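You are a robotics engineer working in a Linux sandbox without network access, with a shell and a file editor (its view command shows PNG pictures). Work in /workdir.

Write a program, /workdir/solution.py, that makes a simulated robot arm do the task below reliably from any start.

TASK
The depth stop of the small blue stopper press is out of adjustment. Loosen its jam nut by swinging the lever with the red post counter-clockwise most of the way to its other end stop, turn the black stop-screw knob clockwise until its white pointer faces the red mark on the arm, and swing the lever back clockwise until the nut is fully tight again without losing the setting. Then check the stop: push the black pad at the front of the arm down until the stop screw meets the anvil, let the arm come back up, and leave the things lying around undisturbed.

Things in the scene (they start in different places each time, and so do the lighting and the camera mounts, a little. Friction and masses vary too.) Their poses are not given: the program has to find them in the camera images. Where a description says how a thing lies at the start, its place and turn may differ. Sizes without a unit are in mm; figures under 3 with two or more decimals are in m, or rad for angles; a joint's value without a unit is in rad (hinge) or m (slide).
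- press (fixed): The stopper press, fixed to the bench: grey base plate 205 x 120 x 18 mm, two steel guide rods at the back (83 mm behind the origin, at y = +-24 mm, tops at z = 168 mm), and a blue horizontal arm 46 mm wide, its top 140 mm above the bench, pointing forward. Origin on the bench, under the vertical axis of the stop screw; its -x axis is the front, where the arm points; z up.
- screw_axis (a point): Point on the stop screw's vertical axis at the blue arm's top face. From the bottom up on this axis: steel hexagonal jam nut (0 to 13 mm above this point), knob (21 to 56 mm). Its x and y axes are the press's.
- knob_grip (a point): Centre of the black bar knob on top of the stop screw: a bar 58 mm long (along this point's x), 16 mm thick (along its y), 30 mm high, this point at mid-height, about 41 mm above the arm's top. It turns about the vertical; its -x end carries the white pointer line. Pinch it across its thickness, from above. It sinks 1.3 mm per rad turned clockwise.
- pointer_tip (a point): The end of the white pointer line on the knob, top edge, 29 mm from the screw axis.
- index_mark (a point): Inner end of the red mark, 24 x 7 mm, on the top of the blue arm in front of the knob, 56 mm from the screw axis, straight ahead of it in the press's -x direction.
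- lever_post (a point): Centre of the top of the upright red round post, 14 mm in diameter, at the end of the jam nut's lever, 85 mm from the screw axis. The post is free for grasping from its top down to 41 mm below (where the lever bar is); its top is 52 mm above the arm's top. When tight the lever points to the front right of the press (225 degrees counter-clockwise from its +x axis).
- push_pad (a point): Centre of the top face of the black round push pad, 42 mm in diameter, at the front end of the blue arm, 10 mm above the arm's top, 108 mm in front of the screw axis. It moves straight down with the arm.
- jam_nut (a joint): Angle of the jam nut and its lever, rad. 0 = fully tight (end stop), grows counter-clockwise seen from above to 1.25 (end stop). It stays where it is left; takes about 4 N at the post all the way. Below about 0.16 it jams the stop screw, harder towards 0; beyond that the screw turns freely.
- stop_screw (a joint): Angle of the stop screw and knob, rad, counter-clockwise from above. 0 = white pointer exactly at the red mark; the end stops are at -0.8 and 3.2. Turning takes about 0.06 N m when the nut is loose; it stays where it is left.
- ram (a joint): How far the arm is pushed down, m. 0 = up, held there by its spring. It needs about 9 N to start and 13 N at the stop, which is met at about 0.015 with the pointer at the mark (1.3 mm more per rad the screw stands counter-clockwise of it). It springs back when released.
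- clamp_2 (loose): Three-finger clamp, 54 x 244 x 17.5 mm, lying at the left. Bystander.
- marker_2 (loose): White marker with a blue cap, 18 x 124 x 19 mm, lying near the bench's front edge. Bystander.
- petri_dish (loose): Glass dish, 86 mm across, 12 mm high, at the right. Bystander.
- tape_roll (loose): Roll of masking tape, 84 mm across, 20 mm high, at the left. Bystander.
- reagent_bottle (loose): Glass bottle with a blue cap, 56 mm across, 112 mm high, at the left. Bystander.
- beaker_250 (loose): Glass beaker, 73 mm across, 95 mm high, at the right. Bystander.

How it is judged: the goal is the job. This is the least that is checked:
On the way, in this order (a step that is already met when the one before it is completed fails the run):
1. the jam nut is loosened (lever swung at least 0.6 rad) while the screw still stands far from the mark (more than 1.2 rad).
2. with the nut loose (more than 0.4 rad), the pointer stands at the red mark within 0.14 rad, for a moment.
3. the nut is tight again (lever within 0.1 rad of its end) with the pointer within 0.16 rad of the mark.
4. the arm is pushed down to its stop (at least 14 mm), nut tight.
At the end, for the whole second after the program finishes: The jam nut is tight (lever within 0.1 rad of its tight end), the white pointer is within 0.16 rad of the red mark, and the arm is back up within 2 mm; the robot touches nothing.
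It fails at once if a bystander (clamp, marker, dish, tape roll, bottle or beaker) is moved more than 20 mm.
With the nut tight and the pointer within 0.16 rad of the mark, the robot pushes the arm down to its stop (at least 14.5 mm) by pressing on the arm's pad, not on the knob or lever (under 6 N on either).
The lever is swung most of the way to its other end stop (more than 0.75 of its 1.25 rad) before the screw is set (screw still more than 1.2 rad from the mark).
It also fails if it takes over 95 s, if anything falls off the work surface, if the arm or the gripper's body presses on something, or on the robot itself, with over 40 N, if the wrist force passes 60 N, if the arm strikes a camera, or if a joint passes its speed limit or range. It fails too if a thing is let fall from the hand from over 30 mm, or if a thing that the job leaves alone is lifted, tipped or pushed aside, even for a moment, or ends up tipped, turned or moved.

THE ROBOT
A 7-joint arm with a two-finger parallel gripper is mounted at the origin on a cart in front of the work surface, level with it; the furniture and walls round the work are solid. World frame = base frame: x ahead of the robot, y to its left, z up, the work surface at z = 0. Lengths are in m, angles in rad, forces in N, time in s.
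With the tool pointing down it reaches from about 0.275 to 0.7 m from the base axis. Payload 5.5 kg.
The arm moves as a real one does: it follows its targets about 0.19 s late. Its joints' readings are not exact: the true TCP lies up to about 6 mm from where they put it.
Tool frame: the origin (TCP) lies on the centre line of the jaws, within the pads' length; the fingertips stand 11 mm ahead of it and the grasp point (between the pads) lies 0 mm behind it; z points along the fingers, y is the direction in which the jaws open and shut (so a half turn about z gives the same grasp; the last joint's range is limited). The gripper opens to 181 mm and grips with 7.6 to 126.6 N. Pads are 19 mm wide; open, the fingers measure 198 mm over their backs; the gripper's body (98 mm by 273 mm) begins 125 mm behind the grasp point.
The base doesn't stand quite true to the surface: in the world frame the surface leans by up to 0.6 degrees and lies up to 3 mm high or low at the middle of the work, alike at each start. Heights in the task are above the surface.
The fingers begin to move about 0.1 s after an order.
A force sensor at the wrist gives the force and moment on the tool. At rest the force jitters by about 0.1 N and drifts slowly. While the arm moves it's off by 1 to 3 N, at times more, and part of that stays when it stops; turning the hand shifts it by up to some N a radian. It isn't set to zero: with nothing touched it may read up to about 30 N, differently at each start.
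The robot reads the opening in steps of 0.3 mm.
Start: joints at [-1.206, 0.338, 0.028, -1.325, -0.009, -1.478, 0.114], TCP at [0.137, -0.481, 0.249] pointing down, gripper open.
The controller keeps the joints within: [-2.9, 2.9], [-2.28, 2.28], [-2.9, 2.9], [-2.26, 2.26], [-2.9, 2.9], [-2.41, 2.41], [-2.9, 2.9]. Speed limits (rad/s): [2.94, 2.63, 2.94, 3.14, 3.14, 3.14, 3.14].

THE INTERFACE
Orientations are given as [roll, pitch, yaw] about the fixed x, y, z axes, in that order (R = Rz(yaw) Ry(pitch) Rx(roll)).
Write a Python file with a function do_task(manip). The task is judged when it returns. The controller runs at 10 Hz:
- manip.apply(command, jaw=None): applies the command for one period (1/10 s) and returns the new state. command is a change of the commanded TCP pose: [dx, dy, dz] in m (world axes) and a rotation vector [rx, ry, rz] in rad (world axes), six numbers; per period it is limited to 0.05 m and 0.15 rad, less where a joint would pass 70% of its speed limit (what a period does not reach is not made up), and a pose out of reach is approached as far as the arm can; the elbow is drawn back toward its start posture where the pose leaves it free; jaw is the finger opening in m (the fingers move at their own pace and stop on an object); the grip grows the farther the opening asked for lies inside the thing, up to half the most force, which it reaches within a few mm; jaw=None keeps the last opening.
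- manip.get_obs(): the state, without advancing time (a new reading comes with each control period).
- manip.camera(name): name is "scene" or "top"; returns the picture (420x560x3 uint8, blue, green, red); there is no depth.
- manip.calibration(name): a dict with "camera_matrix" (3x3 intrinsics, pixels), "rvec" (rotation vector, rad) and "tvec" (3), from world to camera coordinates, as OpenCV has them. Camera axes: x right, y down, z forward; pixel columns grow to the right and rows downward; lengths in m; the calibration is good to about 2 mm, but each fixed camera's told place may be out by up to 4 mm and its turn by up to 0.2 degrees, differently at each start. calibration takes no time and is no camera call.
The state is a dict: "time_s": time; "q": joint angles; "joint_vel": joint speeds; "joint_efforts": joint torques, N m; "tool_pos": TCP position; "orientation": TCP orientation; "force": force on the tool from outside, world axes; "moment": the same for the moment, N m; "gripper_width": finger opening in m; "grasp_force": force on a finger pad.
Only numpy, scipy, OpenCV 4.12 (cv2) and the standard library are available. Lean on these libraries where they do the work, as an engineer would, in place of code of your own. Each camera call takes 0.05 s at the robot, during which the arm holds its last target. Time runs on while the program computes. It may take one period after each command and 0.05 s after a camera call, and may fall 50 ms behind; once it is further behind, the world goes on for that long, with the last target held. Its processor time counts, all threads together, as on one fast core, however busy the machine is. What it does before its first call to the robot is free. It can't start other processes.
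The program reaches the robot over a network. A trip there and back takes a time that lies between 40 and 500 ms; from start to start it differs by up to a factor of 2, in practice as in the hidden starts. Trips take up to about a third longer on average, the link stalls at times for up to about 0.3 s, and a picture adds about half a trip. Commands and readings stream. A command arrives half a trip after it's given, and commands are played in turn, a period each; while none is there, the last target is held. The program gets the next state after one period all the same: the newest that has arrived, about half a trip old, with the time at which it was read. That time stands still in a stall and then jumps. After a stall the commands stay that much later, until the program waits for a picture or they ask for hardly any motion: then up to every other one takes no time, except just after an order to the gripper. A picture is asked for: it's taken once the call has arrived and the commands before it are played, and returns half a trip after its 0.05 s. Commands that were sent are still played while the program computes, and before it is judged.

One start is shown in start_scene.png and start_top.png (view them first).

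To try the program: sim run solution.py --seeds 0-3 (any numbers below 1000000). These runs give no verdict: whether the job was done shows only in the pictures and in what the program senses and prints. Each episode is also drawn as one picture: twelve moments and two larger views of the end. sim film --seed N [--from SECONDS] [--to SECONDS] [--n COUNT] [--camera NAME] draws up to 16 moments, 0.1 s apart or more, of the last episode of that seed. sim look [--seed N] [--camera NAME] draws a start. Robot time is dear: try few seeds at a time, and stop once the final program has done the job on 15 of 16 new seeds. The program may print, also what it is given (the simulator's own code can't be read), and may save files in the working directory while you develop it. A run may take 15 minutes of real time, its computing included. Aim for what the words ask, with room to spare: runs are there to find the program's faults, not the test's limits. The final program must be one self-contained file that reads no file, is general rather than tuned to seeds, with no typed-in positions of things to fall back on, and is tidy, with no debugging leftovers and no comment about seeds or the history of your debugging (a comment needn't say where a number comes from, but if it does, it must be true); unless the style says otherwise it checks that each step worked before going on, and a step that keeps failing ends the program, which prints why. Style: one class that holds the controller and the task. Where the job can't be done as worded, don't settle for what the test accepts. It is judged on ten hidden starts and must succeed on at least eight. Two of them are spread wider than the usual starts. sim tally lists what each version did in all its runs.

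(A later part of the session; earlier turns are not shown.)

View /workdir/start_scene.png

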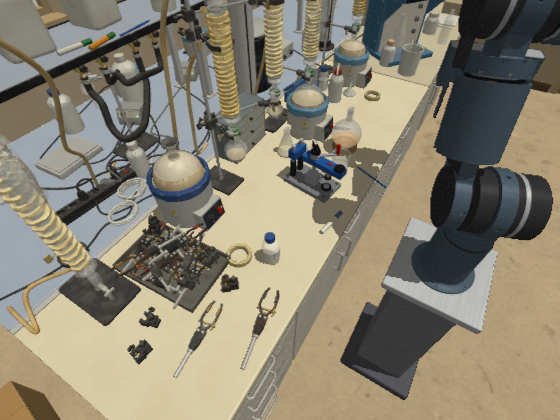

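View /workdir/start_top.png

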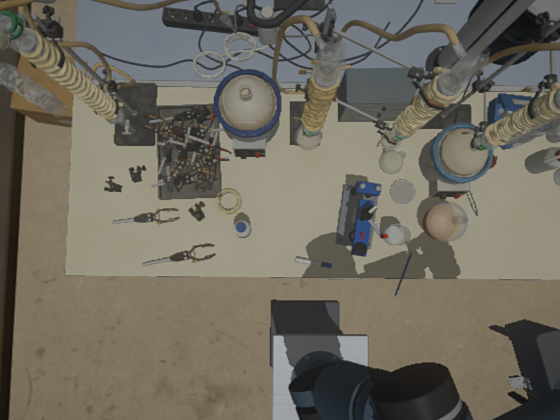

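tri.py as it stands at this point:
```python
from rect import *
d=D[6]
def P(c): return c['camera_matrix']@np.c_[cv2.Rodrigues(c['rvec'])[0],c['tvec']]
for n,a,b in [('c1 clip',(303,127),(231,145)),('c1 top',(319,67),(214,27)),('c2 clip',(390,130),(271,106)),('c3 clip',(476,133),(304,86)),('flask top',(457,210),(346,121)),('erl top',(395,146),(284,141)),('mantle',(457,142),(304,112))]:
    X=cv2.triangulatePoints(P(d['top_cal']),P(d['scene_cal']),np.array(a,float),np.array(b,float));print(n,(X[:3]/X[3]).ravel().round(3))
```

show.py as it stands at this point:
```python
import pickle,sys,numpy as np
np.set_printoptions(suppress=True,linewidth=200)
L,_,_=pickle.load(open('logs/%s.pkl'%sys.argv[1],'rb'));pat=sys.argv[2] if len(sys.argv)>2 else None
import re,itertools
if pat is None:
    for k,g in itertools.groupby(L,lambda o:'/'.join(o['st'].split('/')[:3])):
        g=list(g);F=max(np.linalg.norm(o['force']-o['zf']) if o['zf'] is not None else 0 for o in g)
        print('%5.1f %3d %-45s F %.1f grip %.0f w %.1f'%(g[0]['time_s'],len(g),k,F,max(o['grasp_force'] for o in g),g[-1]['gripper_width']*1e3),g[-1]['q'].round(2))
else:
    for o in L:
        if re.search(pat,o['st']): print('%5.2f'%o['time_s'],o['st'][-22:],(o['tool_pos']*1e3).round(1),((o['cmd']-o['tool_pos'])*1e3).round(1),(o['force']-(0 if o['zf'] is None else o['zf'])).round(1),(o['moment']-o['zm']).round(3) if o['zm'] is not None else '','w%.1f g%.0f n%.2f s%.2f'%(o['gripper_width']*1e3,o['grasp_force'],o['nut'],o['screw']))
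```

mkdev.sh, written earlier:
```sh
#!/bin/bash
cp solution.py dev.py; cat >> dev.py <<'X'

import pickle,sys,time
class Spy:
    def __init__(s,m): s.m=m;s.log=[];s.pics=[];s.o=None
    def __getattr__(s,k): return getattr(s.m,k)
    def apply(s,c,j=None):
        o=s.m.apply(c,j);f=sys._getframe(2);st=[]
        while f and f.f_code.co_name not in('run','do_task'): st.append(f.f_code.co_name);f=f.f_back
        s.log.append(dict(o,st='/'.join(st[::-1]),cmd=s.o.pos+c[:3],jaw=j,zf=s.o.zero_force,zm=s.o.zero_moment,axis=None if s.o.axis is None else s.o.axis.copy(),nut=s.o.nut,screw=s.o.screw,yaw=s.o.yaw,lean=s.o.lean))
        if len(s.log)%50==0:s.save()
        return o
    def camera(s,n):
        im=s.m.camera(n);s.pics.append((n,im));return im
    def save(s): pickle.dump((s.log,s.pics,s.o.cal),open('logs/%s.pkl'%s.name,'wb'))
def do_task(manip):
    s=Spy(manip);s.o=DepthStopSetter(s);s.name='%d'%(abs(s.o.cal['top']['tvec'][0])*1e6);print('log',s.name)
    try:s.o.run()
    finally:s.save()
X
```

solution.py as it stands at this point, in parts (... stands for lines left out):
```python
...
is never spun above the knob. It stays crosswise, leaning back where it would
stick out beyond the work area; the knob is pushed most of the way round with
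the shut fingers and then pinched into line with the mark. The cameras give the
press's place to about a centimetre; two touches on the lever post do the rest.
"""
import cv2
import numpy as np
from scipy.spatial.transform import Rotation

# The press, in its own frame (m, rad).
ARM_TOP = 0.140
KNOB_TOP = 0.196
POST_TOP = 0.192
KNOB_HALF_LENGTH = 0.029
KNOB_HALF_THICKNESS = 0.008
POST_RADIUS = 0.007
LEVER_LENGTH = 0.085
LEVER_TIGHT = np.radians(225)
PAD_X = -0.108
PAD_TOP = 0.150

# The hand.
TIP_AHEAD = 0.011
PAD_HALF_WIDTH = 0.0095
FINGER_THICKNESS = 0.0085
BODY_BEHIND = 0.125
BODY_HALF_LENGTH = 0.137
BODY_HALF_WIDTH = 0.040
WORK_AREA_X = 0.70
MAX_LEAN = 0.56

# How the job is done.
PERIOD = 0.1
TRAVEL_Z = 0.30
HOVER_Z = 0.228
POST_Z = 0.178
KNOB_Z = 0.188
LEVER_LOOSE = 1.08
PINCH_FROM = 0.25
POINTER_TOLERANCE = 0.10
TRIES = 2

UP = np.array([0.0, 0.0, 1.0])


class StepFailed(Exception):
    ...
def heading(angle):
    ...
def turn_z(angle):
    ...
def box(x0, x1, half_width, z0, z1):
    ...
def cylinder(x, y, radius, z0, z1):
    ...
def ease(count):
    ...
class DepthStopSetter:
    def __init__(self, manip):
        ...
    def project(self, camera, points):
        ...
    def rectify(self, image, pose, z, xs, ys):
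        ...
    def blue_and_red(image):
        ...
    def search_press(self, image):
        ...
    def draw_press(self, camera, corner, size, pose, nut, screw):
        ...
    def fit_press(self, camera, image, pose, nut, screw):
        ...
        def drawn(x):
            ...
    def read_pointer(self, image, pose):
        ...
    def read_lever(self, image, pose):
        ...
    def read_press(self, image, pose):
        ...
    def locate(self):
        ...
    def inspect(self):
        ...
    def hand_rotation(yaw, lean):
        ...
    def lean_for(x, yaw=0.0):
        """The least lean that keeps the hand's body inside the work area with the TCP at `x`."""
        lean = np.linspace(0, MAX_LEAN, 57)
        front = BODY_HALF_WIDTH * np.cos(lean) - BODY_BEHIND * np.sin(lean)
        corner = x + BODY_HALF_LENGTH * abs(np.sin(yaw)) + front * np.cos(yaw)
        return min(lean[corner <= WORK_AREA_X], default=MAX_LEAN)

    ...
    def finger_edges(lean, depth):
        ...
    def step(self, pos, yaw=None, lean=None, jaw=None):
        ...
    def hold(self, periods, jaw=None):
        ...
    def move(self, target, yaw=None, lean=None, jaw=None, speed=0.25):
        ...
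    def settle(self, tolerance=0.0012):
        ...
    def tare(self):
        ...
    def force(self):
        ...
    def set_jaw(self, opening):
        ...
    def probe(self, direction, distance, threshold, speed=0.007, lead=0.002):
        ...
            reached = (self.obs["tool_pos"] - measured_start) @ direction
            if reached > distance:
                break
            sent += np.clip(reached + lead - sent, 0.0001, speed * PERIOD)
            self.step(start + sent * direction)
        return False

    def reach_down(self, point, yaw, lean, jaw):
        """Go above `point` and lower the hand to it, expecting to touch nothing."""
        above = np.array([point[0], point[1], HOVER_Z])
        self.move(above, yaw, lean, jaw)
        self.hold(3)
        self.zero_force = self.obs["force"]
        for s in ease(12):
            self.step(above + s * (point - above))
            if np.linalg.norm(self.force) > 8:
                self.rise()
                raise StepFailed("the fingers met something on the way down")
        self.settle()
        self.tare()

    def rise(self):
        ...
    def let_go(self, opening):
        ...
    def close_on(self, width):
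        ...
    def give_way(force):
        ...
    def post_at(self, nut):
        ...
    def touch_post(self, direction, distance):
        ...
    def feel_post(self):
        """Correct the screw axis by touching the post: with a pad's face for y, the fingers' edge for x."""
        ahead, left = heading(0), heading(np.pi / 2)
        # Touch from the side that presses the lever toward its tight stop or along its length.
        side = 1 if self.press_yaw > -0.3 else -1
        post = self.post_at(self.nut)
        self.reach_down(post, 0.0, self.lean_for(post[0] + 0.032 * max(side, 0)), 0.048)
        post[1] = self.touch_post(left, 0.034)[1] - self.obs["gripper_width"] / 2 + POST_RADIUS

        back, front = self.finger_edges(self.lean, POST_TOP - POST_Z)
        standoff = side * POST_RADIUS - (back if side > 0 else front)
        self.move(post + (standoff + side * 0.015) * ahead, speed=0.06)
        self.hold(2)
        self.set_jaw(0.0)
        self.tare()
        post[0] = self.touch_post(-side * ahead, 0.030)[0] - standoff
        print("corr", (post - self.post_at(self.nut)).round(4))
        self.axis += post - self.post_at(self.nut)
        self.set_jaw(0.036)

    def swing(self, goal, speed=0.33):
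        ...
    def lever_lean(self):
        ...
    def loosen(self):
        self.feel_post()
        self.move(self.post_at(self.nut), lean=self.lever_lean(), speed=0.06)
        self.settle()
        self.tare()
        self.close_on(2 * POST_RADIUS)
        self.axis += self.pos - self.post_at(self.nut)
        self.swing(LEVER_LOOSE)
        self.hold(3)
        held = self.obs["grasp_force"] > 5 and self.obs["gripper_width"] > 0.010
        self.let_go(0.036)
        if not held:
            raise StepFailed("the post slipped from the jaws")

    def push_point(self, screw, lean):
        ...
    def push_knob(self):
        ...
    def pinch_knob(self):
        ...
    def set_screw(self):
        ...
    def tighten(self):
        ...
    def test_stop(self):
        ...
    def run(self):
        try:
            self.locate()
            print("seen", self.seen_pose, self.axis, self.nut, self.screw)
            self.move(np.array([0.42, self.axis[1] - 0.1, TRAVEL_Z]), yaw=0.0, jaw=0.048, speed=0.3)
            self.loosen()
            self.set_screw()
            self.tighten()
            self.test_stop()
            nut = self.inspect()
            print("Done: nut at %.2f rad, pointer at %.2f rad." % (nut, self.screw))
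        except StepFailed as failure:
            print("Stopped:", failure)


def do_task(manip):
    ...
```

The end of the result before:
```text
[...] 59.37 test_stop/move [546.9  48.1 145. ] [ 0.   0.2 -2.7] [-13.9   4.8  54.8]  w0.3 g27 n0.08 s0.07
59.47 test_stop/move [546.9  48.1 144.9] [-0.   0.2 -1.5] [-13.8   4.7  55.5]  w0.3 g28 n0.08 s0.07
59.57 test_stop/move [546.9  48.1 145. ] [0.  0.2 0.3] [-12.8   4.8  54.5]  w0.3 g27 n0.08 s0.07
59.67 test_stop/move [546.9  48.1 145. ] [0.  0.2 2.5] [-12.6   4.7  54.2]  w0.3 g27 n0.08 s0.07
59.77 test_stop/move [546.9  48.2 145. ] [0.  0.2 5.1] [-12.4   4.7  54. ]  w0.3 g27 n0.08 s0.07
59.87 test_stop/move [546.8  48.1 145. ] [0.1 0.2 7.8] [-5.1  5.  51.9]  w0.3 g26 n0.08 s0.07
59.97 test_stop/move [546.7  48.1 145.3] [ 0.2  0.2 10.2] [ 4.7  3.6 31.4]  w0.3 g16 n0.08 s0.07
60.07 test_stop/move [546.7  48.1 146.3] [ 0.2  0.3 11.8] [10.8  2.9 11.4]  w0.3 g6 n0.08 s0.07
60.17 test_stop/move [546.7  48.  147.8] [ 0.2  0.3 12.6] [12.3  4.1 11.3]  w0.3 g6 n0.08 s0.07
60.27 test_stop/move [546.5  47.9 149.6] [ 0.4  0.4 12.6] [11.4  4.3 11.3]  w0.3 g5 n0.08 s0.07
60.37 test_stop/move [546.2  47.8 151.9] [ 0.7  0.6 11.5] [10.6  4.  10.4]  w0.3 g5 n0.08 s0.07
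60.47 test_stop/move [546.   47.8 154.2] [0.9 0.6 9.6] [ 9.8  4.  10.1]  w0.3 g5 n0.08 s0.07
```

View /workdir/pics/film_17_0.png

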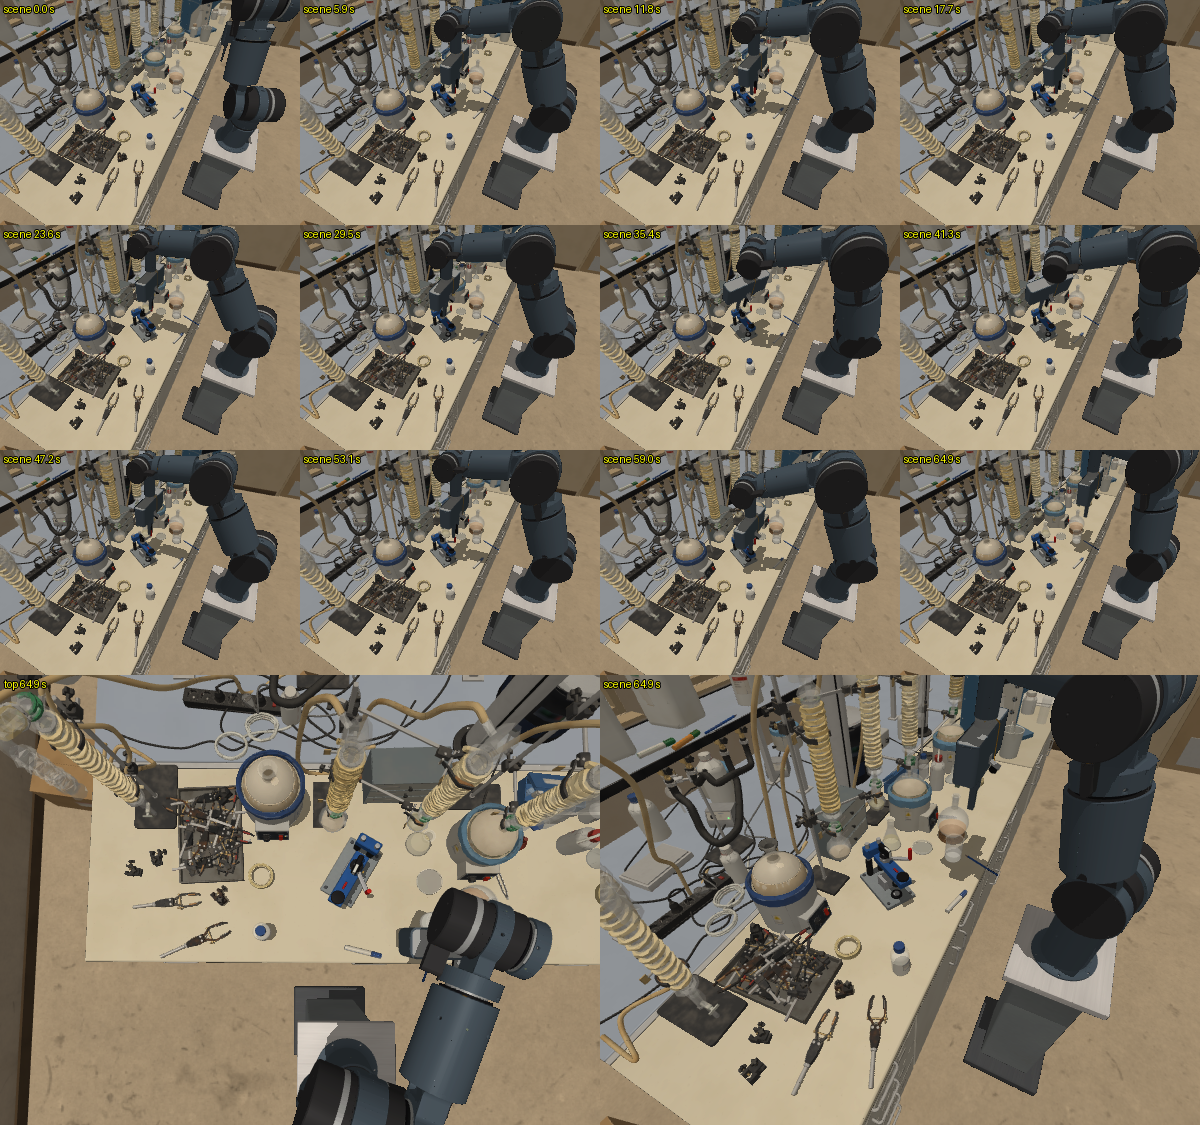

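```bash
cd /workdir; cat >> tri.py <<'E'
print()
for n,a,b in [('c2 flask',(384,133),(272,124)),('c1 flask',(302,133),(234,165)),('clamp end',(389,135),(276,116)),('screw',(371,138),(263,125)),('boss',(374,116),(262,116))]:
    X=cv2.triangulatePoints(P(d['top_cal']),P(d['scene_cal']),np.array(a,float),np.array(b,float));print(n,(X[:3]/X[3]).ravel().round(3))
E
python3 tri.py|tail -5; python3 - <<'E'
import pickle,cv2,numpy as np
_,p,_=pickle.load(open('logs/152148.pkl','rb'))
cv2.imwrite('z.png',np.hstack([cv2.resize(im[150:230,300:380],None,fx=8,fy=8,interpolation=2) for n,im in p if n=='top']))
E
```

View /workdir/z.png

```text
c2 flask [ 0.754 -0.177  0.235]
c1 flask [0.769 0.058 0.195]
clamp end [ 0.738 -0.181  0.273]
screw [ 0.742 -0.128  0.262]
boss [ 0.785 -0.141  0.282]
```

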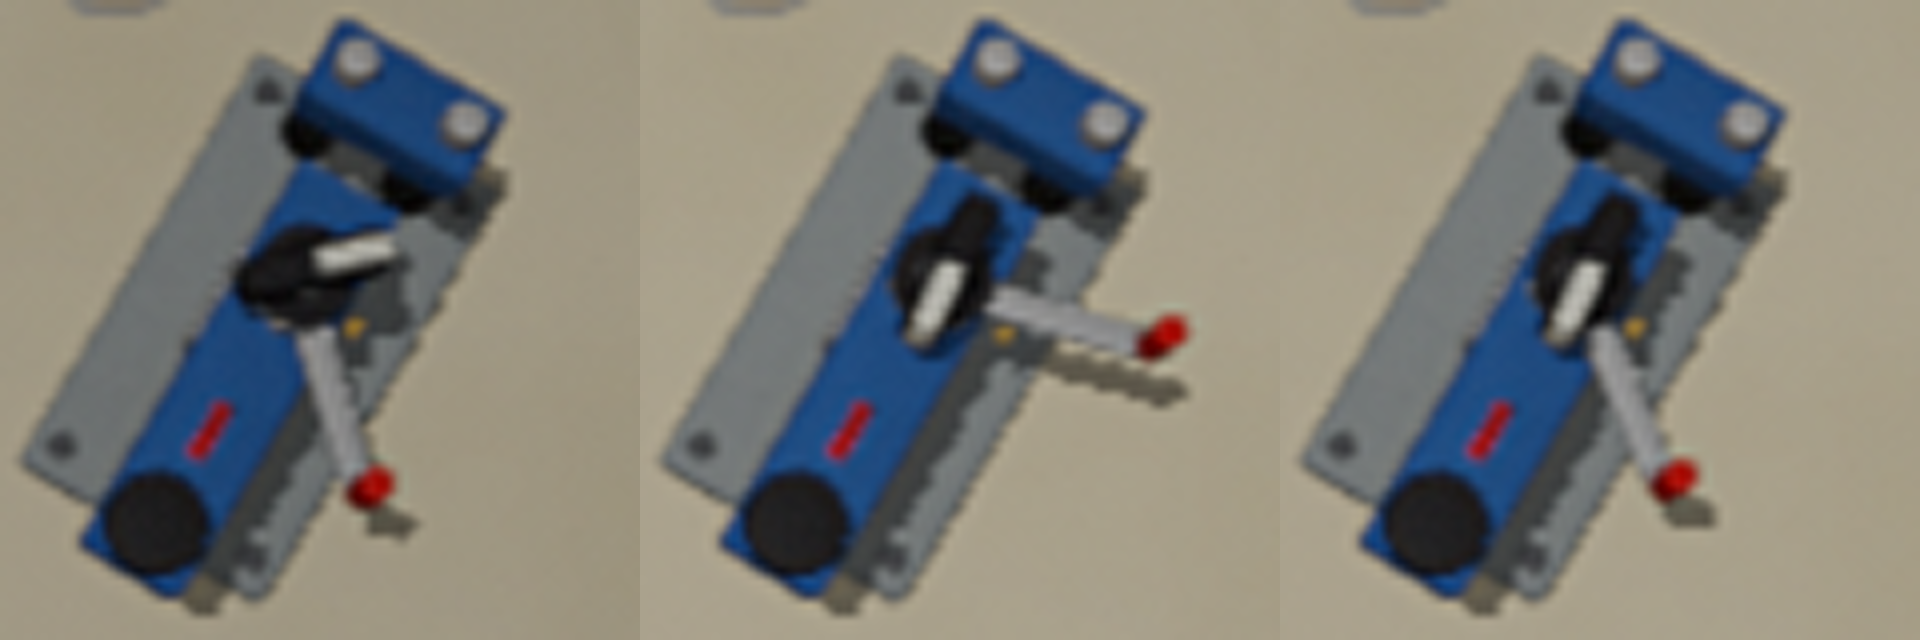

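```bash
cd /workdir; python3 - <<'E'
s=open('solution.py').read()
s=s.replace("BODY_HALF_WIDTH = 0.040\n","BODY_HALF_WIDTH = 0.040\nWRIST_BEHIND = 0.445\nWRIST_RADIUS = 0.11\n")
s=s.replace('''keeps the hand's body inside''','''keeps hand and wrist inside''').replace('''        return min(lean[corner <= WORK_AREA_X], default=MAX_LEAN)''','''        wrist = x + WRIST_RADIUS - WRIST_BEHIND * np.sin(lean) * np.cos(yaw)
        return min(lean[np.maximum(corner, wrist) <= WORK_AREA_X], default=MAX_LEAN)''')
s=s.replace("LEVER_LOOSE = 1.08\nPINCH_FROM = 0.25","LEVER_LOOSE = 1.05\nPINCH_FROM = 0.04")
a=s.index("    def probe");b=s.index("    def reach_down")
s=s[:a]+'''    def probe(self, direction, distance, threshold, speed=0.007, lead=0.0025):
        """Creep along `direction` until the force against it passes `threshold`; True if it does.

        The command waits while the link stalls and hardly gains once it is `lead`
        ahead of the newest reading, so late readings cannot build up a large force.
        """
        start, fresh = self.obs["tool_pos"], True
        for _ in range(int(2 * distance / (speed * PERIOD)) + 20):
            if -self.force @ direction > threshold:
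                return True
            if (self.obs["tool_pos"] - start) @ direction > distance:
                break
            ahead, read_at = (self.pos - self.obs["tool_pos"]) @ direction, self.obs["time_s"]
            self.step(self.pos + fresh * np.clip(lead - ahead, 0.00015, speed * PERIOD) * direction)
            fresh = self.obs["time_s"] > read_at
        return False

    def sweep(self, path, start, goal, rate, part):
        """Push a part round: follow `path(angle)` from `start` to `goal`, and return the forces felt."""
        forces = []
        for s in ease(int(abs(goal - start) / (rate * PERIOD)) + 4):
            angle = start + s * (goal - start)
            self.step(path(angle))
            forces.append(np.linalg.norm(self.force[:2]))
            if forces[-1] > 20:
                raise StepFailed("the %s binds near %.2f rad" % (part, angle))
        return forces

'''+s[b:]
s=s.replace('''        self.axis += post - self.post_at(self.nut)
        self.set_jaw(0.036)
''','''        self.axis += post - self.post_at(self.nut)
        self.rise()
''')
a=s.index("    def swing");b=s.index("    def run")
s=s[:a]+'''    def lever_direction(self, nut, sense):
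        """The way the post moves: `sense` is +1 counter-clockwise, -1 clockwise."""
        return heading(self.press_yaw + LEVER_TIGHT + nut + sense * np.pi / 2)

    def lever_point(self, nut, sense, lean):
        """Where the TCP is when the shut fingers stand squarely behind the post and touch it."""
        back, front = self.finger_edges(lean, POST_TOP - POST_Z)
        direction = self.lever_direction(nut, sense)
        half_size = [(front - back) / 2, FINGER_THICKNESS]
        distance = brentq(lambda d: np.linalg.norm(np.maximum(d * abs(direction[:2]) - half_size, 0)) - POST_RADIUS,
                          0, 0.05)
        return self.post_at(nut) - distance * direction - (front + back) / 2 * heading(0)

    def push_lever(self, goal):
        """Push the post round to a nut angle; returns the force that it took."""
        sense = np.sign(goal - self.nut)
        lean = self.lean_for(max(self.lever_point(nut, sense, 0.0)[0] for nut in (self.nut, goal)))
        first = self.lever_point(self.nut, sense, lean)
        self.reach_down(first - 0.007 * self.lever_direction(self.nut, sense), 0.0, lean, 0.0)
        self.move(first, speed=0.025)
        forces = self.sweep(lambda nut: self.lever_point(nut, sense, lean), self.nut, goal, 0.33, "lever")
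        self.nut = goal
        print("lever", np.round(forces[::3], 1))
        drag = np.median(forces[-8:])
        if drag < 1.5:
            raise StepFailed("the fingers slipped off the lever post")
        return drag

    def back_off(self, direction):
        """Leave a part that was pushed along `direction`."""
        self.move(self.obs["tool_pos"] - 0.005 * direction, speed=0.05)
        self.rise()

    def loosen(self):
        self.push_lever(LEVER_LOOSE)
        self.hold(5)
        self.back_off(self.lever_direction(self.nut, 1))

    def knob_point(self, screw, sense, lean):
        """Where the TCP is when the shut fingers bear on the side of the knob's plain end."""
        back, front = self.finger_edges(lean, KNOB_TOP - KNOB_Z)
        x, y = np.meshgrid(np.linspace(back, front, 25), np.linspace(-FINGER_THICKNESS, FINGER_THICKNESS, 21))
        along, outward = heading(self.press_yaw + screw), heading(self.press_yaw + screw - sense * np.pi / 2)
        u, v = x * along[0] + y * along[1], x * outward[0] + y * outward[1]
        # The fingers' leading corner goes near the bar's end, where it has most leverage.
        radius = 0.022 - np.average(u, weights=np.exp(-v / 0.002))
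        clearance = KNOB_HALF_THICKNESS - v[u + radius <= KNOB_HALF_LENGTH].min()
        return self.axis + radius * along + clearance * outward + KNOB_Z * UP

    def push_knob(self):
        sense, lean = -np.sign(self.screw), self.lean_for(self.axis[0] + 0.03)
        goal = -sense * PINCH_FROM
        first = self.knob_point(self.screw, sense, lean)
        self.reach_down(first - 0.008 * heading(self.press_yaw + self.screw + sense * np.pi / 2), 0.0, lean, 0.0)
        self.move(first, speed=0.025)
        self.sweep(lambda screw: self.knob_point(screw, sense, lean), self.screw, goal, 0.6, "knob")
        self.hold(5)
        self.back_off(heading(self.press_yaw + goal + sense * np.pi / 2))

    def pinch_knob(self):
        """Shut the jaws in line with the mark: the flat pads turn the bar into that line."""
        self.reach_down(self.axis + KNOB_Z * UP, self.press_yaw, self.lean_for(self.axis[0], self.press_yaw), 0.040)
        self.close_on(2 * KNOB_HALF_THICKNESS)
        print("pinch", (self.obs["tool_pos"] - self.axis).round(4), self.lean, self.obs["gripper_width"], self.obs["grasp_force"])
        for _ in range(2):#X
            self.hold(4, 0.019)#X
            self.hold(6, 0.014)#X
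            print(self.obs["gripper_width"], self.obs["grasp_force"])#X
        self.let_go(0.030)

    def set_screw(self):
        self.push_knob()
        print("pushed", self.inspect(), self.screw)#X
        self.pinch_knob()
        nut = self.inspect()
        print("inspect", nut, self.screw)
        if abs(self.screw) > POINTER_TOLERANCE:
            raise StepFailed("the pointer stands %.2f rad from the mark" % self.screw)

    def tighten(self):
        drag = self.push_lever(0.07)
        direction = self.lever_direction(0.0, -1)
        home = self.probe(direction, 0.016, drag + 5, speed=0.004, lead=0.005)
        print("home", (self.obs["tool_pos"] - self.lever_point(0, -1, self.lean)) @ direction, self.force)
        self.back_off(direction)
        if not home:
            raise StepFailed("the lever did not meet its tight end stop")

    def test_stop(self):
        pad = self.axis + PAD_X * heading(self.press_yaw)
        self.move(pad + HOVER_Z * UP, yaw=0.0, lean=0.0, jaw=0.0)
        self.move(pad + (PAD_TOP + TIP_AHEAD + 0.010) * UP, speed=0.1)
        self.settle()
        self.tare()
        if not self.probe(-UP, 0.022, 4.0, speed=0.01, lead=0.003):
            raise StepFailed("the fingers did not meet the pad")
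        top = self.obs["tool_pos"][2]
        self.probe(-UP, 0.009, 18.0, speed=0.01, lead=0.003)
        stopped = self.probe(-UP, 0.012, self.force[2] + 6, speed=0.003, lead=0.0015)
        self.step(self.pos + 0.0003 * UP)
        self.hold(4)
        travel = top - self.obs["tool_pos"][2]
        print("pad", top, travel, self.force)
        self.move(self.pos + 0.022 * UP, speed=0.025)
        self.rise()
        if not stopped or travel < 0.012:
            raise StepFailed("the arm went down %.1f mm without meeting its stop" % (1000 * travel))

'''+s[b:]
s=s.replace("            self.loosen()\n","            self.feel_post()\n            self.loosen()\n").replace("from scipy.sp","from scipy.optimize import brentq\nfrom scipy.sp")
open('solution.py','w').write(s)
E
./mkdev.sh; sim run dev.py --seeds 0-2
```

```text
seed 0: ran (55.3 s, 0.83 s of it while the program computed)
  peaks (forces smoothed over 0.04 s; joint_speed as a share of its limit): {'wrist_N': 23.15, 'joint_speed': 0.38}
  printed:
    log 152148
    seen [ 0.64292197 -0.01411027 -0.52909398] [ 0.63904776 -0.01470702  0.        ] 0.029941577273421 2.390000000000003
    corr [-0.0006  0.0052  0.    ]
    lever [ 1.1  3.4  4.9  7.6 10.2  8.   3.3  3.8  3.6  3.4  3.6  3.5]
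    pushed 1.049224415687786 7.771561172376096e-16
    pinch [ 1.000e-04 -4.000e-04  1.884e-01] 0.38 0.015916 62.895662784576416
    0.01557 63.13657522201538
    0.01557 63.238974809646606
    inspect 1.0489349704422057 -0.01999999999999924
    Stopped: the lever binds near 0.45 rad
seed 1: ran (72.01 s, 1.07 s of it while the program computed)
  peaks (forces smoothed over 0.04 s; joint_speed as a share of its limit): {'wrist_N': 20.71, 'joint_speed': 0.23}
  printed:
    log 143728
    seen [0.49679212 0.22306174 0.30701358] [0.49842379 0.22220013 0.        ] 0.02129410744179041 1.8900000000000028
    corr [-0.0039 -0.0012  0.    ]
    lever [0.5 3.5 3.8 4.  3.9 5.6 4.2 6.5 6.6 7.1 7.9 8.3]
    pushed 1.0350300294341286 0.08000000000000085
    pinch [ 0.0002 -0.0003  0.1884] 0.0 0.015916 62.17892289161682
    0.015916 62.743016481399536
    0.015916 63.05869460105896
    inspect 1.034763123440789 0.05000000000000082
    lever [0.3 3.8 3.6 3.9 3.8 3.7 3.6 3.6 7.3 6.2 6.4]
    home -0.00021101257446497212 [12.87245568 -1.36473253 -3.55142846]
    pad 0.16256662617025464 0.015361318159810372 [-3.68130991  0.82707257 19.24122055]
    Done: nut at 0.00 rad, pointer at 0.04 rad.
seed 2: ran (71.73 s, 1.43 s of it while the program computed)
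  peaks (forces smoothed over 0.04 s; joint_speed as a share of its limit): {'wrist_N': 20.84, 'joint_speed': 0.19}
  printed:
    log 157531
    seen [ 0.6148631   0.07166682 -0.07347253] [0.61141629 0.07633962 0.        ] 0.027171525256708285 2.1900000000000026
    corr [-0.0035 -0.0009  0.    ]
    lever [0.4 4.  4.6 4.6 3.8 6.9 4.  4.1 3.9 6.2 5.5 6.3]
    pushed 1.0402382816933096 0.010000000000000786
    pinch [-0.0003 -0.      0.1881] 0.05 0.015916 63.17068576812744
    0.015916 63.17993760108948
    0.015916 63.26470613479614
    inspect 1.040043816654943 7.771561172376096e-16
    lever [0.1 3.5 4.1 3.6 5.9 5.5 6.7 8.3 6.8 4.2 3.9]
    home -0.0010756327258018958 [ 5.53023002 -8.56709682  0.91913259]
    pad 0.16180313201433694 0.015378036834066994 [-3.88952305  1.40180689 18.66012952]
    Done: nut at 0.01 rad, pointer at 0.00 rad.
seed 0 drawn, picture: /workdir/pics/film_20_0.png
seed 1 drawn, picture: /workdir/pics/film_20_1.png
seed 2 drawn, picture: /workdir/pics/film_20_2.png
3 run
```

```bash
cd /workdir; python3 show.py 152148 'push_lever/sweep'; python3 show.py 143728; python3 - <<'E'
import pickle,cv2,numpy as np
from solution import *
rows=[]
for k in('152148','143728','157531'):
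    _,p,cal=pickle.load(open('logs/%s.pkl'%k,'rb'))
    s=DepthStopSetter.__new__(DepthStopSetter);s.cal=cal;T=[im for n,im in p if n=='top'];pose=s.search_press(T[0]);r=[]
    for im in T[:3]:
        pose,n,sc=s.read_press(im,pose);u=np.arange(.04,-.04,-.0002);w=s.rectify(im,pose,KNOB_TOP,u,u)
        cv2.line(w,(200,200),(int(200+190*np.sin(sc)),int(200+190*np.cos(sc))),(0,0,255));cv2.line(w,(200,0),(200,400),(0,255,0));r.append(w)
    rows.append(np.hstack(r))
cv2.imwrite('z.png',np.vstack(rows))
E
```

View /workdir/z.png

```text
20.34 oosen/push_lever/sweep [550.1 -16.3 176.4] [ 2.2 -2.   1.6] [-1.   0.5 -0.3]  w0.3 g1 n0.03 s2.39
20.44 oosen/push_lever/sweep [551.6 -17.  177. ] [ 0.9 -1.9  1. ] [-2.1  3.1 -1.4]  w0.3 g2 n0.03 s2.39
20.54 oosen/push_lever/sweep [552.2 -17.6 177.6] [ 0.3 -2.2  0.4] [-0.6  3.4 -3.2]  w0.3 g2 n0.03 s2.39
20.64 oosen/push_lever/sweep [552.5 -18.3 177.9] [ 0.2 -2.9  0.1] [-0.1  3.4 -3.6]  w0.3 g2 n0.03 s2.39
20.74 oosen/push_lever/sweep [552.7 -19.2 178.1] [ 0.2 -3.6 -0.1] [-0.   3.8 -3.7]  w0.3 g2 n0.03 s2.39
20.84 oosen/push_lever/sweep [553.  -20.5 178.2] [ 0.2 -4.3 -0.2] [ 1.   4.2 -3.7]  w0.3 g2 n0.03 s2.39
20.94 oosen/push_lever/sweep [553.4 -22.5 178.4] [ 0.2 -4.5 -0.4] [ 2.4  4.3 -3.9]  w0.3 g2 n0.03 s2.39
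21.04 oosen/push_lever/sweep [553.9 -24.6 178.6] [ 0.2 -4.8 -0.6] [ 3.1  4.8 -3.4]  w0.3 g2 n0.03 s2.39
21.14 oosen/push_lever/sweep [554.4 -26.6 178.6] [ 0.3 -5.4 -0.6] [ 4.1  5.5 -3. ]  w0.3 g3 n0.03 s2.39
21.24 oosen/push_lever/sweep [555.  -28.9 178.7] [ 0.3 -5.8 -0.7] [ 5.   5.7 -2.5]  w0.3 g3 n0.03 s2.39
21.34 oosen/push_lever/sweep [555.8 -31.4 178.8] [ 0.4 -6.1 -0.8] [ 5.5  6.4 -2.3]  w0.3 g3 n0.03 s2.39
21.44 oosen/push_lever/sweep [556.7 -34.1 178.9] [ 0.5 -6.3 -0.9] [ 6.1  7.4 -2.3]  w0.3 g3 n0.03 s2.39
21.54 oosen/push_lever/sweep [557.6 -36.9 178.9] [ 0.7 -6.5 -0.9] [ 6.6  7.8 -1.6]  w0.3 g4 n0.03 s2.39
21.64 oosen/push_lever/sweep [558.5 -40.  179. ] [ 1.1 -6.6 -1. ] [ 7.   8.6 -1.4]  w0.3 g4 n0.03 s2.39
21.74 oosen/push_lever/sweep [558.5 -43.4 178.9] [ 2.5 -6.4 -0.9] [3.1 6.3 0.4]  w0.3 g3 n0.03 s2.39
21.84 oosen/push_lever/sweep [560.1 -46.8 179. ] [ 2.7 -6.3 -1. ] [4.1 6.9 0.6]  w0.3 g2 n0.03 s2.39
21.94 oosen/push_lever/sweep [560.7 -50.6 179. ] [ 4.1 -5.8 -1. ] [0.9 5.5 0.7]  w0.3 g2 n0.03 s2.39
22.04 oosen/push_lever/sweep [561.7 -54.4 178.9] [ 5.2 -5.1 -0.9] [-2.9  5.6  1.3]  w0.3 g3 n0.03 s2.39
22.14 oosen/push_lever/sweep [563.2 -58.  178.8] [ 6.  -4.7 -0.8] [-1.   3.2  0.6]  w0.3 g1 n0.03 s2.39
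22.24 oosen/push_lever/sweep [565.2 -59.9 178.6] [ 6.4 -5.9 -0.6] [-5.4  0.2  5.1]  w0.3 g2 n0.03 s2.39
22.34 oosen/push_lever/sweep [567.8 -62.5 178.5] [ 6.4 -6.1 -0.5] [-4.1  0.8  4.1]  w0.3 g2 n0.03 s2.39
22.44 oosen/push_lever/sweep [570.7 -65.3 178.5] [ 6.3 -6.1 -0.5] [-3.5  1.5  3.8]  w0.3 g2 n0.03 s2.39
22.54 oosen/push_lever/sweep [573.6 -67.8 178.5] [ 6.2 -6.1 -0.5] [-2.5  2.4  3.3]  w0.3 g2 n0.03 s2.39
22.64 oosen/push_lever/sweep [576.3 -70.3 178.4] [ 6.2 -6.  -0.4] [-2.4  3.   1.7]  w0.3 g1 n0.03 s2.39
22.74 oosen/push_lever/sweep [578.9 -72.9 178.3] [ 6.3 -5.5 -0.3] [-2.2  2.8  0.7]  w0.3 g1 n0.03 s2.39
22.84 oosen/push_lever/sweep [581.6 -75.6 178.2] [ 6.3 -4.7 -0.2] [-2.2  2.8  0.1]  w0.3 g1 n0.03 s2.39
22.94 oosen/push_lever/sweep [584.3 -77.9 178.2] [ 6.  -4.  -0.2] [-2.6  2.7  0.1]  w0.3 g1 n0.03 s2.39
23.04 oosen/push_lever/sweep [587.  -79.9 178.3] [ 5.5 -3.4 -0.3] [-2.7  2.1  0. ]  w0.3 g1 n0.03 s2.39
23.14 oosen/push_lever/sweep [589.5 -81.5 178.3] [ 5.  -2.9 -0.3] [-2.5  2.6 -0.3]  w0.3 g1 n0.03 s2.39
23.24 oosen/push_lever/sweep [591.8 -83.  178.3] [ 4.4 -2.4 -0.3] [-2.9  2.6  0. ]  w0.3 g1 n0.03 s2.39
23.34 oosen/push_lever/sweep [593.8 -84.2 178.4] [ 3.7 -1.8 -0.4] [-2.4  2.7 -0.2]  w0.3 g1 n0.03 s2.39
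23.44 oosen/push_lever/sweep [595.5 -85.2 178.4] [ 3.  -1.4 -0.4] [-2.8  2.8 -0.1]  w0.3 g1 n0.03 s2.39
23.54 oosen/push_lever/sweep [597.  -86.  178.4] [ 2.2 -0.9 -0.4] [-2.5  2.7  0.1]  w0.3 g1 n0.03 s2.39
23.64 oosen/push_lever/sweep [598.1 -86.6 178.4] [ 1.3 -0.4 -0.4] [-2.8  2.1 -0.1]  w0.3 g1 n0.03 s2.39
52.08 ghten/push_lever/sweep [635.4 -97.2 176.2] [-1.5  0.8  1.8] [-0.1  0.  -0.2]  w0.3 g0 n1.05 s-0.02
52.18 ghten/push_lever/sweep [634.8 -97.1 177.9] [-1.5  0.7  0.1] [ 0.1  0.1 -0.2]  w0.3 g0 n1.05 s-0.02
52.28 ghten/push_lever/sweep [634.4 -96.8 178.6] [-2.1  0.5 -0.6] [ 0.2 -0.1 -0.2]  w0.3 g0 n1.05 s-0.02
52.38 ghten/push_lever/sweep [634.1 -96.7 178.4] [-3.2  0.5 -0.4] [ 1.9 -0.9  0.6]  w0.3 g1 n1.05 s-0.02
52.48 ghten/push_lever/sweep [633.8 -96.7 178.4] [-4.6  0.7 -0.4] [ 4.1 -1.1  1.5]  w0.3 g2 n1.05 s-0.02
52.58 ghten/push_lever/sweep [632.6 -96.5 178.4] [-5.4  0.7 -0.4] [ 4.2 -0.3  1.7]  w0.3 g2 n1.05 s-0.02
52.68 ghten/push_lever/sweep [631.  -96.3 178.4] [-6.1  0.7 -0.4] [4.5 0.5 1.2]  w0.3 g2 n1.05 s-0.02
52.78 ghten/push_lever/sweep [629.3 -95.9 178.4] [-6.8  0.7 -0.4] [5.  2.  0.9]  w0.3 g2 n1.05 s-0.02
52.88 ghten/push_lever/sweep [627.3 -95.5 178.4] [-7.4  0.7 -0.4] [5.3 3.2 1.4]  w0.3 g2 n1.05 s-0.02
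52.98 ghten/push_lever/sweep [625.2 -94.9 178.4] [-8.1  0.7 -0.4] [5.5 4.  1.3]  w0.3 g3 n1.05 s-0.02
53.08 ghten/push_lever/sweep [622.9 -94.2 178.4] [-8.9  0.8 -0.4] [6.  5.5 1. ]  w0.3 g3 n1.05 s-0.02
53.18 ghten/push_lever/sweep [620.4 -93.4 178.4] [-9.6  1.  -0.4] [6.9 6.7 0.9]  w0.3 g3 n1.05 s-0.02
53.28 ghten/push_lever/sweep [617.8 -92.4 178.4] [-10.3   1.1  -0.4] [7.8 7.4 0.5]  w0.3 g4 n1.05 s-0.02
53.38 ghten/push_lever/sweep [615.  -91.2 178.4] [-10.9   1.3  -0.4] [ 8.2  9.4 -0.1]  w0.3 g4 n1.05 s-0.02
53.48 ghten/push_lever/sweep [612.1 -90.  178.4] [-11.5   1.6  -0.4] [ 9.5 10.2 -0. ]  w0.3 g5 n1.05 s-0.02
53.58 ghten/push_lever/sweep [609.1 -88.4 178.5] [-12.    1.9  -0.5] [11.  11.6 -1.6]  w0.3 g5 n1.05 s-0.02
53.68 ghten/push_lever/sweep [606.  -86.7 178.5] [-12.4   2.2  -0.5] [12.8 12.6 -1.7]  w0.3 g6 n1.05 s-0.02
53.78 ghten/push_lever/sweep [602.9 -84.8 178.5] [-12.7   2.5  -0.5] [14.4 13.7 -2.5]  w0.3 g7 n1.05 s-0.02
53.88 ghten/push_lever/sweep [599.8 -82.6 178.6] [-13.    2.8  -0.6] [16.5 14.7 -3.4]  w0.3 g8 n1.05 s-0.02
  0.8  26 move                                          F 0.0 grip 0 w 48.1 [-0.09  0.03  0.51 -1.56 -0.02 -1.55  0.46]
  3.4   7 feel_post/reach_down/move                     F 0.0 grip 0 w 48.1 [ 0.07  0.18  0.43 -1.53 -0.07 -1.45  0.5 ]
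  4.1   3 feel_post/reach_down/hold                     F 0.0 grip 0 w 48.1 [ 0.11  0.22  0.39 -1.53 -0.08 -1.4   0.51]
  4.4  12 feel_post/reach_down                          F 1.1 grip 0 w 48.1 [ 0.24  0.28  0.23 -1.58 -0.07 -1.28  0.48]
  5.6  15 feel_post/reach_down/settle                   F 0.9 grip 0 w 48.1 [ 0.33  0.31  0.11 -1.56 -0.04 -1.27  0.45]
  7.1   2 feel_post/reach_down/tare                     F 0.6 grip 0 w 48.1 [ 0.34  0.31  0.1  -1.56 -0.03 -1.27  0.45]
  7.3  29 feel_post/touch_post/probe                    F 4.5 grip 2 w 48.1 [ 0.43  0.34  0.03 -1.52 -0.01 -1.28  0.46]
 10.2   5 feel_post/touch_post/move                     F 7.7 grip 4 w 48.1 [ 0.43  0.35  0.02 -1.52 -0.01 -1.28  0.45]
 10.7   9 feel_post/move                                F 0.7 grip 0 w 48.1 [ 0.39  0.39  0.01 -1.46 -0.   -1.3   0.4 ]
 11.6   2 feel_post/hold                                F 0.6 grip 0 w 48.1 [ 0.38  0.4   0.01 -1.44 -0.   -1.3   0.4 ]
 11.8   6 feel_post/set_jaw/hold                        F 0.6 grip 0 w 0.3 [ 0.38  0.4   0.02 -1.44 -0.01 -1.3   0.39]
 12.4   2 feel_post/tare/hold                           F 0.5 grip 0 w 0.3 [ 0.38  0.4   0.02 -1.44 -0.01 -1.3   0.39]
 12.6  34 feel_post/touch_post/probe                    F 5.0 grip 2 w 0.3 [ 0.41  0.37 -0.01 -1.49  0.   -1.28  0.4 ]
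 16.0   5 feel_post/touch_post/move                     F 10.0 grip 4 w 0.3 [ 0.41  0.36 -0.01 -1.5   0.   -1.28  0.4 ]
 16.5   8 feel_post/rise/move                           F 1.1 grip 0 w 0.3 [ 0.39  0.36  0.01 -1.4  -0.   -1.39  0.4 ]
 17.3  25 loosen/push_lever/reach_down                  F 1.7 grip 0 w 0.3 [ 0.49  0.3  -0.03 -1.59  0.01 -1.25  0.45]
 19.8   6 loosen/push_lever/move                        F 0.8 grip 0 w 0.3 [ 0.48  0.31 -0.04 -1.59  0.01 -1.25  0.44]
 20.4  35 loosen/push_lever/sweep                       F 8.6 grip 3 w 0.3 [ 0.34  0.47  0.02 -1.34 -0.01 -1.34  0.36]
 23.9   5 loosen/hold                                   F 9.0 grip 3 w 0.3 [ 0.34  0.47  0.03 -1.34 -0.01 -1.34  0.36]
 24.4   4 loosen/back_off/move                          F 9.3 grip 3 w 0.3 [ 0.34  0.47  0.03 -1.34 -0.01 -1.34  0.36]
 24.8   8 loosen/back_off/rise                          F 1.0 grip 0 w 0.3 [ 0.33  0.43  0.04 -1.28 -0.02 -1.43  0.37]
 25.6  28 set_screw/push_knob/reach_down                F 1.7 grip 0 w 0.3 [ 0.53  0.38  0.03 -1.43 -0.01 -1.32  0.56]
 28.4   7 set_screw/push_knob/move                      F 0.7 grip 0 w 0.3 [ 0.54  0.4   0.03 -1.42 -0.01 -1.33  0.56]
 29.1  34 set_screw/push_knob/sweep                     F 4.5 grip 1 w 0.3 [ 0.51  0.5   0.07 -1.25 -0.03 -1.39  0.57]
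 32.5   5 set_screw/push_knob/hold                      F 3.2 grip 1 w 0.3 [ 0.5   0.5   0.07 -1.25 -0.03 -1.39  0.57]
 33.0  11 set_screw/push_knob/back_off                  F 3.2 grip 1 w 0.3 [ 0.51  0.49  0.09 -1.19 -0.04 -1.46  0.58]
 34.1  18 set_screw/inspect/move                        F 2.0 grip 0 w 0.3 [ 0.04  0.21 -0.13 -1.38  0.03 -1.56 -0.08]
 35.9   2 set_screw/inspect/hold                        F 1.4 grip 0 w 0.3 [ 0.    0.21 -0.14 -1.37  0.03 -1.57 -0.13]
 36.5  37 set_screw/pinch_knob/reach_down               F 2.4 grip 0 w 40.1 [ 0.46  0.44  0.09 -1.34 -0.04 -1.36  0.24]
 40.2  17 set_screw/pinch_knob/close_on                 F 1.6 grip 62 w 15.9 [ 0.47  0.45  0.07 -1.33 -0.03 -1.36  0.24]
 41.9  20 set_screw/pinch_knob/hold                     F 2.2 grip 63 w 15.9 [ 0.48  0.45  0.06 -1.33 -0.03 -1.36  0.23]
 43.9  11 set_screw/pinch_knob/let_go                   F 0.8 grip 63 w 30.1 [ 0.48  0.44  0.06 -1.27 -0.03 -1.43  0.23]
 45.0  17 set_screw/inspect/move                        F 2.2 grip 0 w 30.1 [ 0.06  0.22 -0.16 -1.37  0.03 -1.56 -0.11]
 46.7   2 set_screw/inspect/hold                        F 1.4 grip 0 w 30.1 [ 0.02  0.22 -0.17 -1.36  0.04 -1.57 -0.14]
 47.3  36 tighten/push_lever/reach_down                 F 1.7 grip 0 w 0.3 [ 0.32  0.55  0.1  -1.19 -0.05 -1.4   0.41]
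 50.9   6 tighten/push_lever/move                       F 1.2 grip 0 w 0.3 [ 0.32  0.55  0.09 -1.21 -0.05 -1.39  0.41]
 51.5  33 tighten/push_lever/sweep                      F 7.3 grip 3 w 0.3 [ 0.38  0.37  0.01 -1.49 -0.   -1.28  0.38]
 54.8  19 tighten/probe                                 F 13.4 grip 6 w 0.3 [ 0.4   0.36 -0.01 -1.5   0.   -1.28  0.39]
 56.7   5 tighten/back_off/move                         F 16.9 grip 8 w 0.3 [ 0.4   0.36 -0.01 -1.5   0.   -1.28  0.39]
 57.2   8 tighten/back_off/rise                         F 5.3 grip 2 w 0.3 [ 0.38  0.35  0.   -1.41  0.   -1.38  0.38]
 58.0  17 test_stop/move                                F 1.8 grip 0 w 0.3 [ 0.59  0.23 -0.02 -1.66  0.01 -1.25  0.57]
 59.7   5 test_stop/settle/hold                         F 1.3 grip 0 w 0.3 [ 0.6   0.25 -0.04 -1.68  0.01 -1.21  0.56]
 60.2   2 test_stop/tare/hold                           F 0.9 grip 0 w 0.3 [ 0.6   0.25 -0.04 -1.68  0.01 -1.21  0.56]
 60.4  58 test_stop/probe                               F 18.2 grip 9 w 0.3 [ 0.64  0.28 -0.09 -1.71  0.03 -1.15  0.55]
 66.2   1 test_stop                                     F 20.1 grip 10 w 0.3 [ 0.64  0.28 -0.09 -1.71  0.03 -1.15  0.55]
 66.3   4 test_stop/hold                                F 21.1 grip 10 w 0.3 [ 0.64  0.28 -0.09 -1.71  0.03 -1.15  0.54]
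 66.7  12 test_stop/move                                F 19.3 grip 9 w 0.3 [ 0.64  0.27 -0.09 -1.69  0.03 -1.19  0.54]
 67.9   8 test_stop/rise/move                           F 12.1 grip 4 w 0.3 [ 0.63  0.23 -0.08 -1.58  0.02 -1.33  0.55]
 68.7  15 inspect/move                                  F 1.5 grip 0 w 0.3 [ 0.12  0.21 -0.22 -1.38  0.04 -1.55 -0.09]
 70.2   2 inspect/hold                                  F 1.3 grip 0 w 0.3 [ 0.07  0.23 -0.22 -1.35  0.05 -1.57 -0.14]
```

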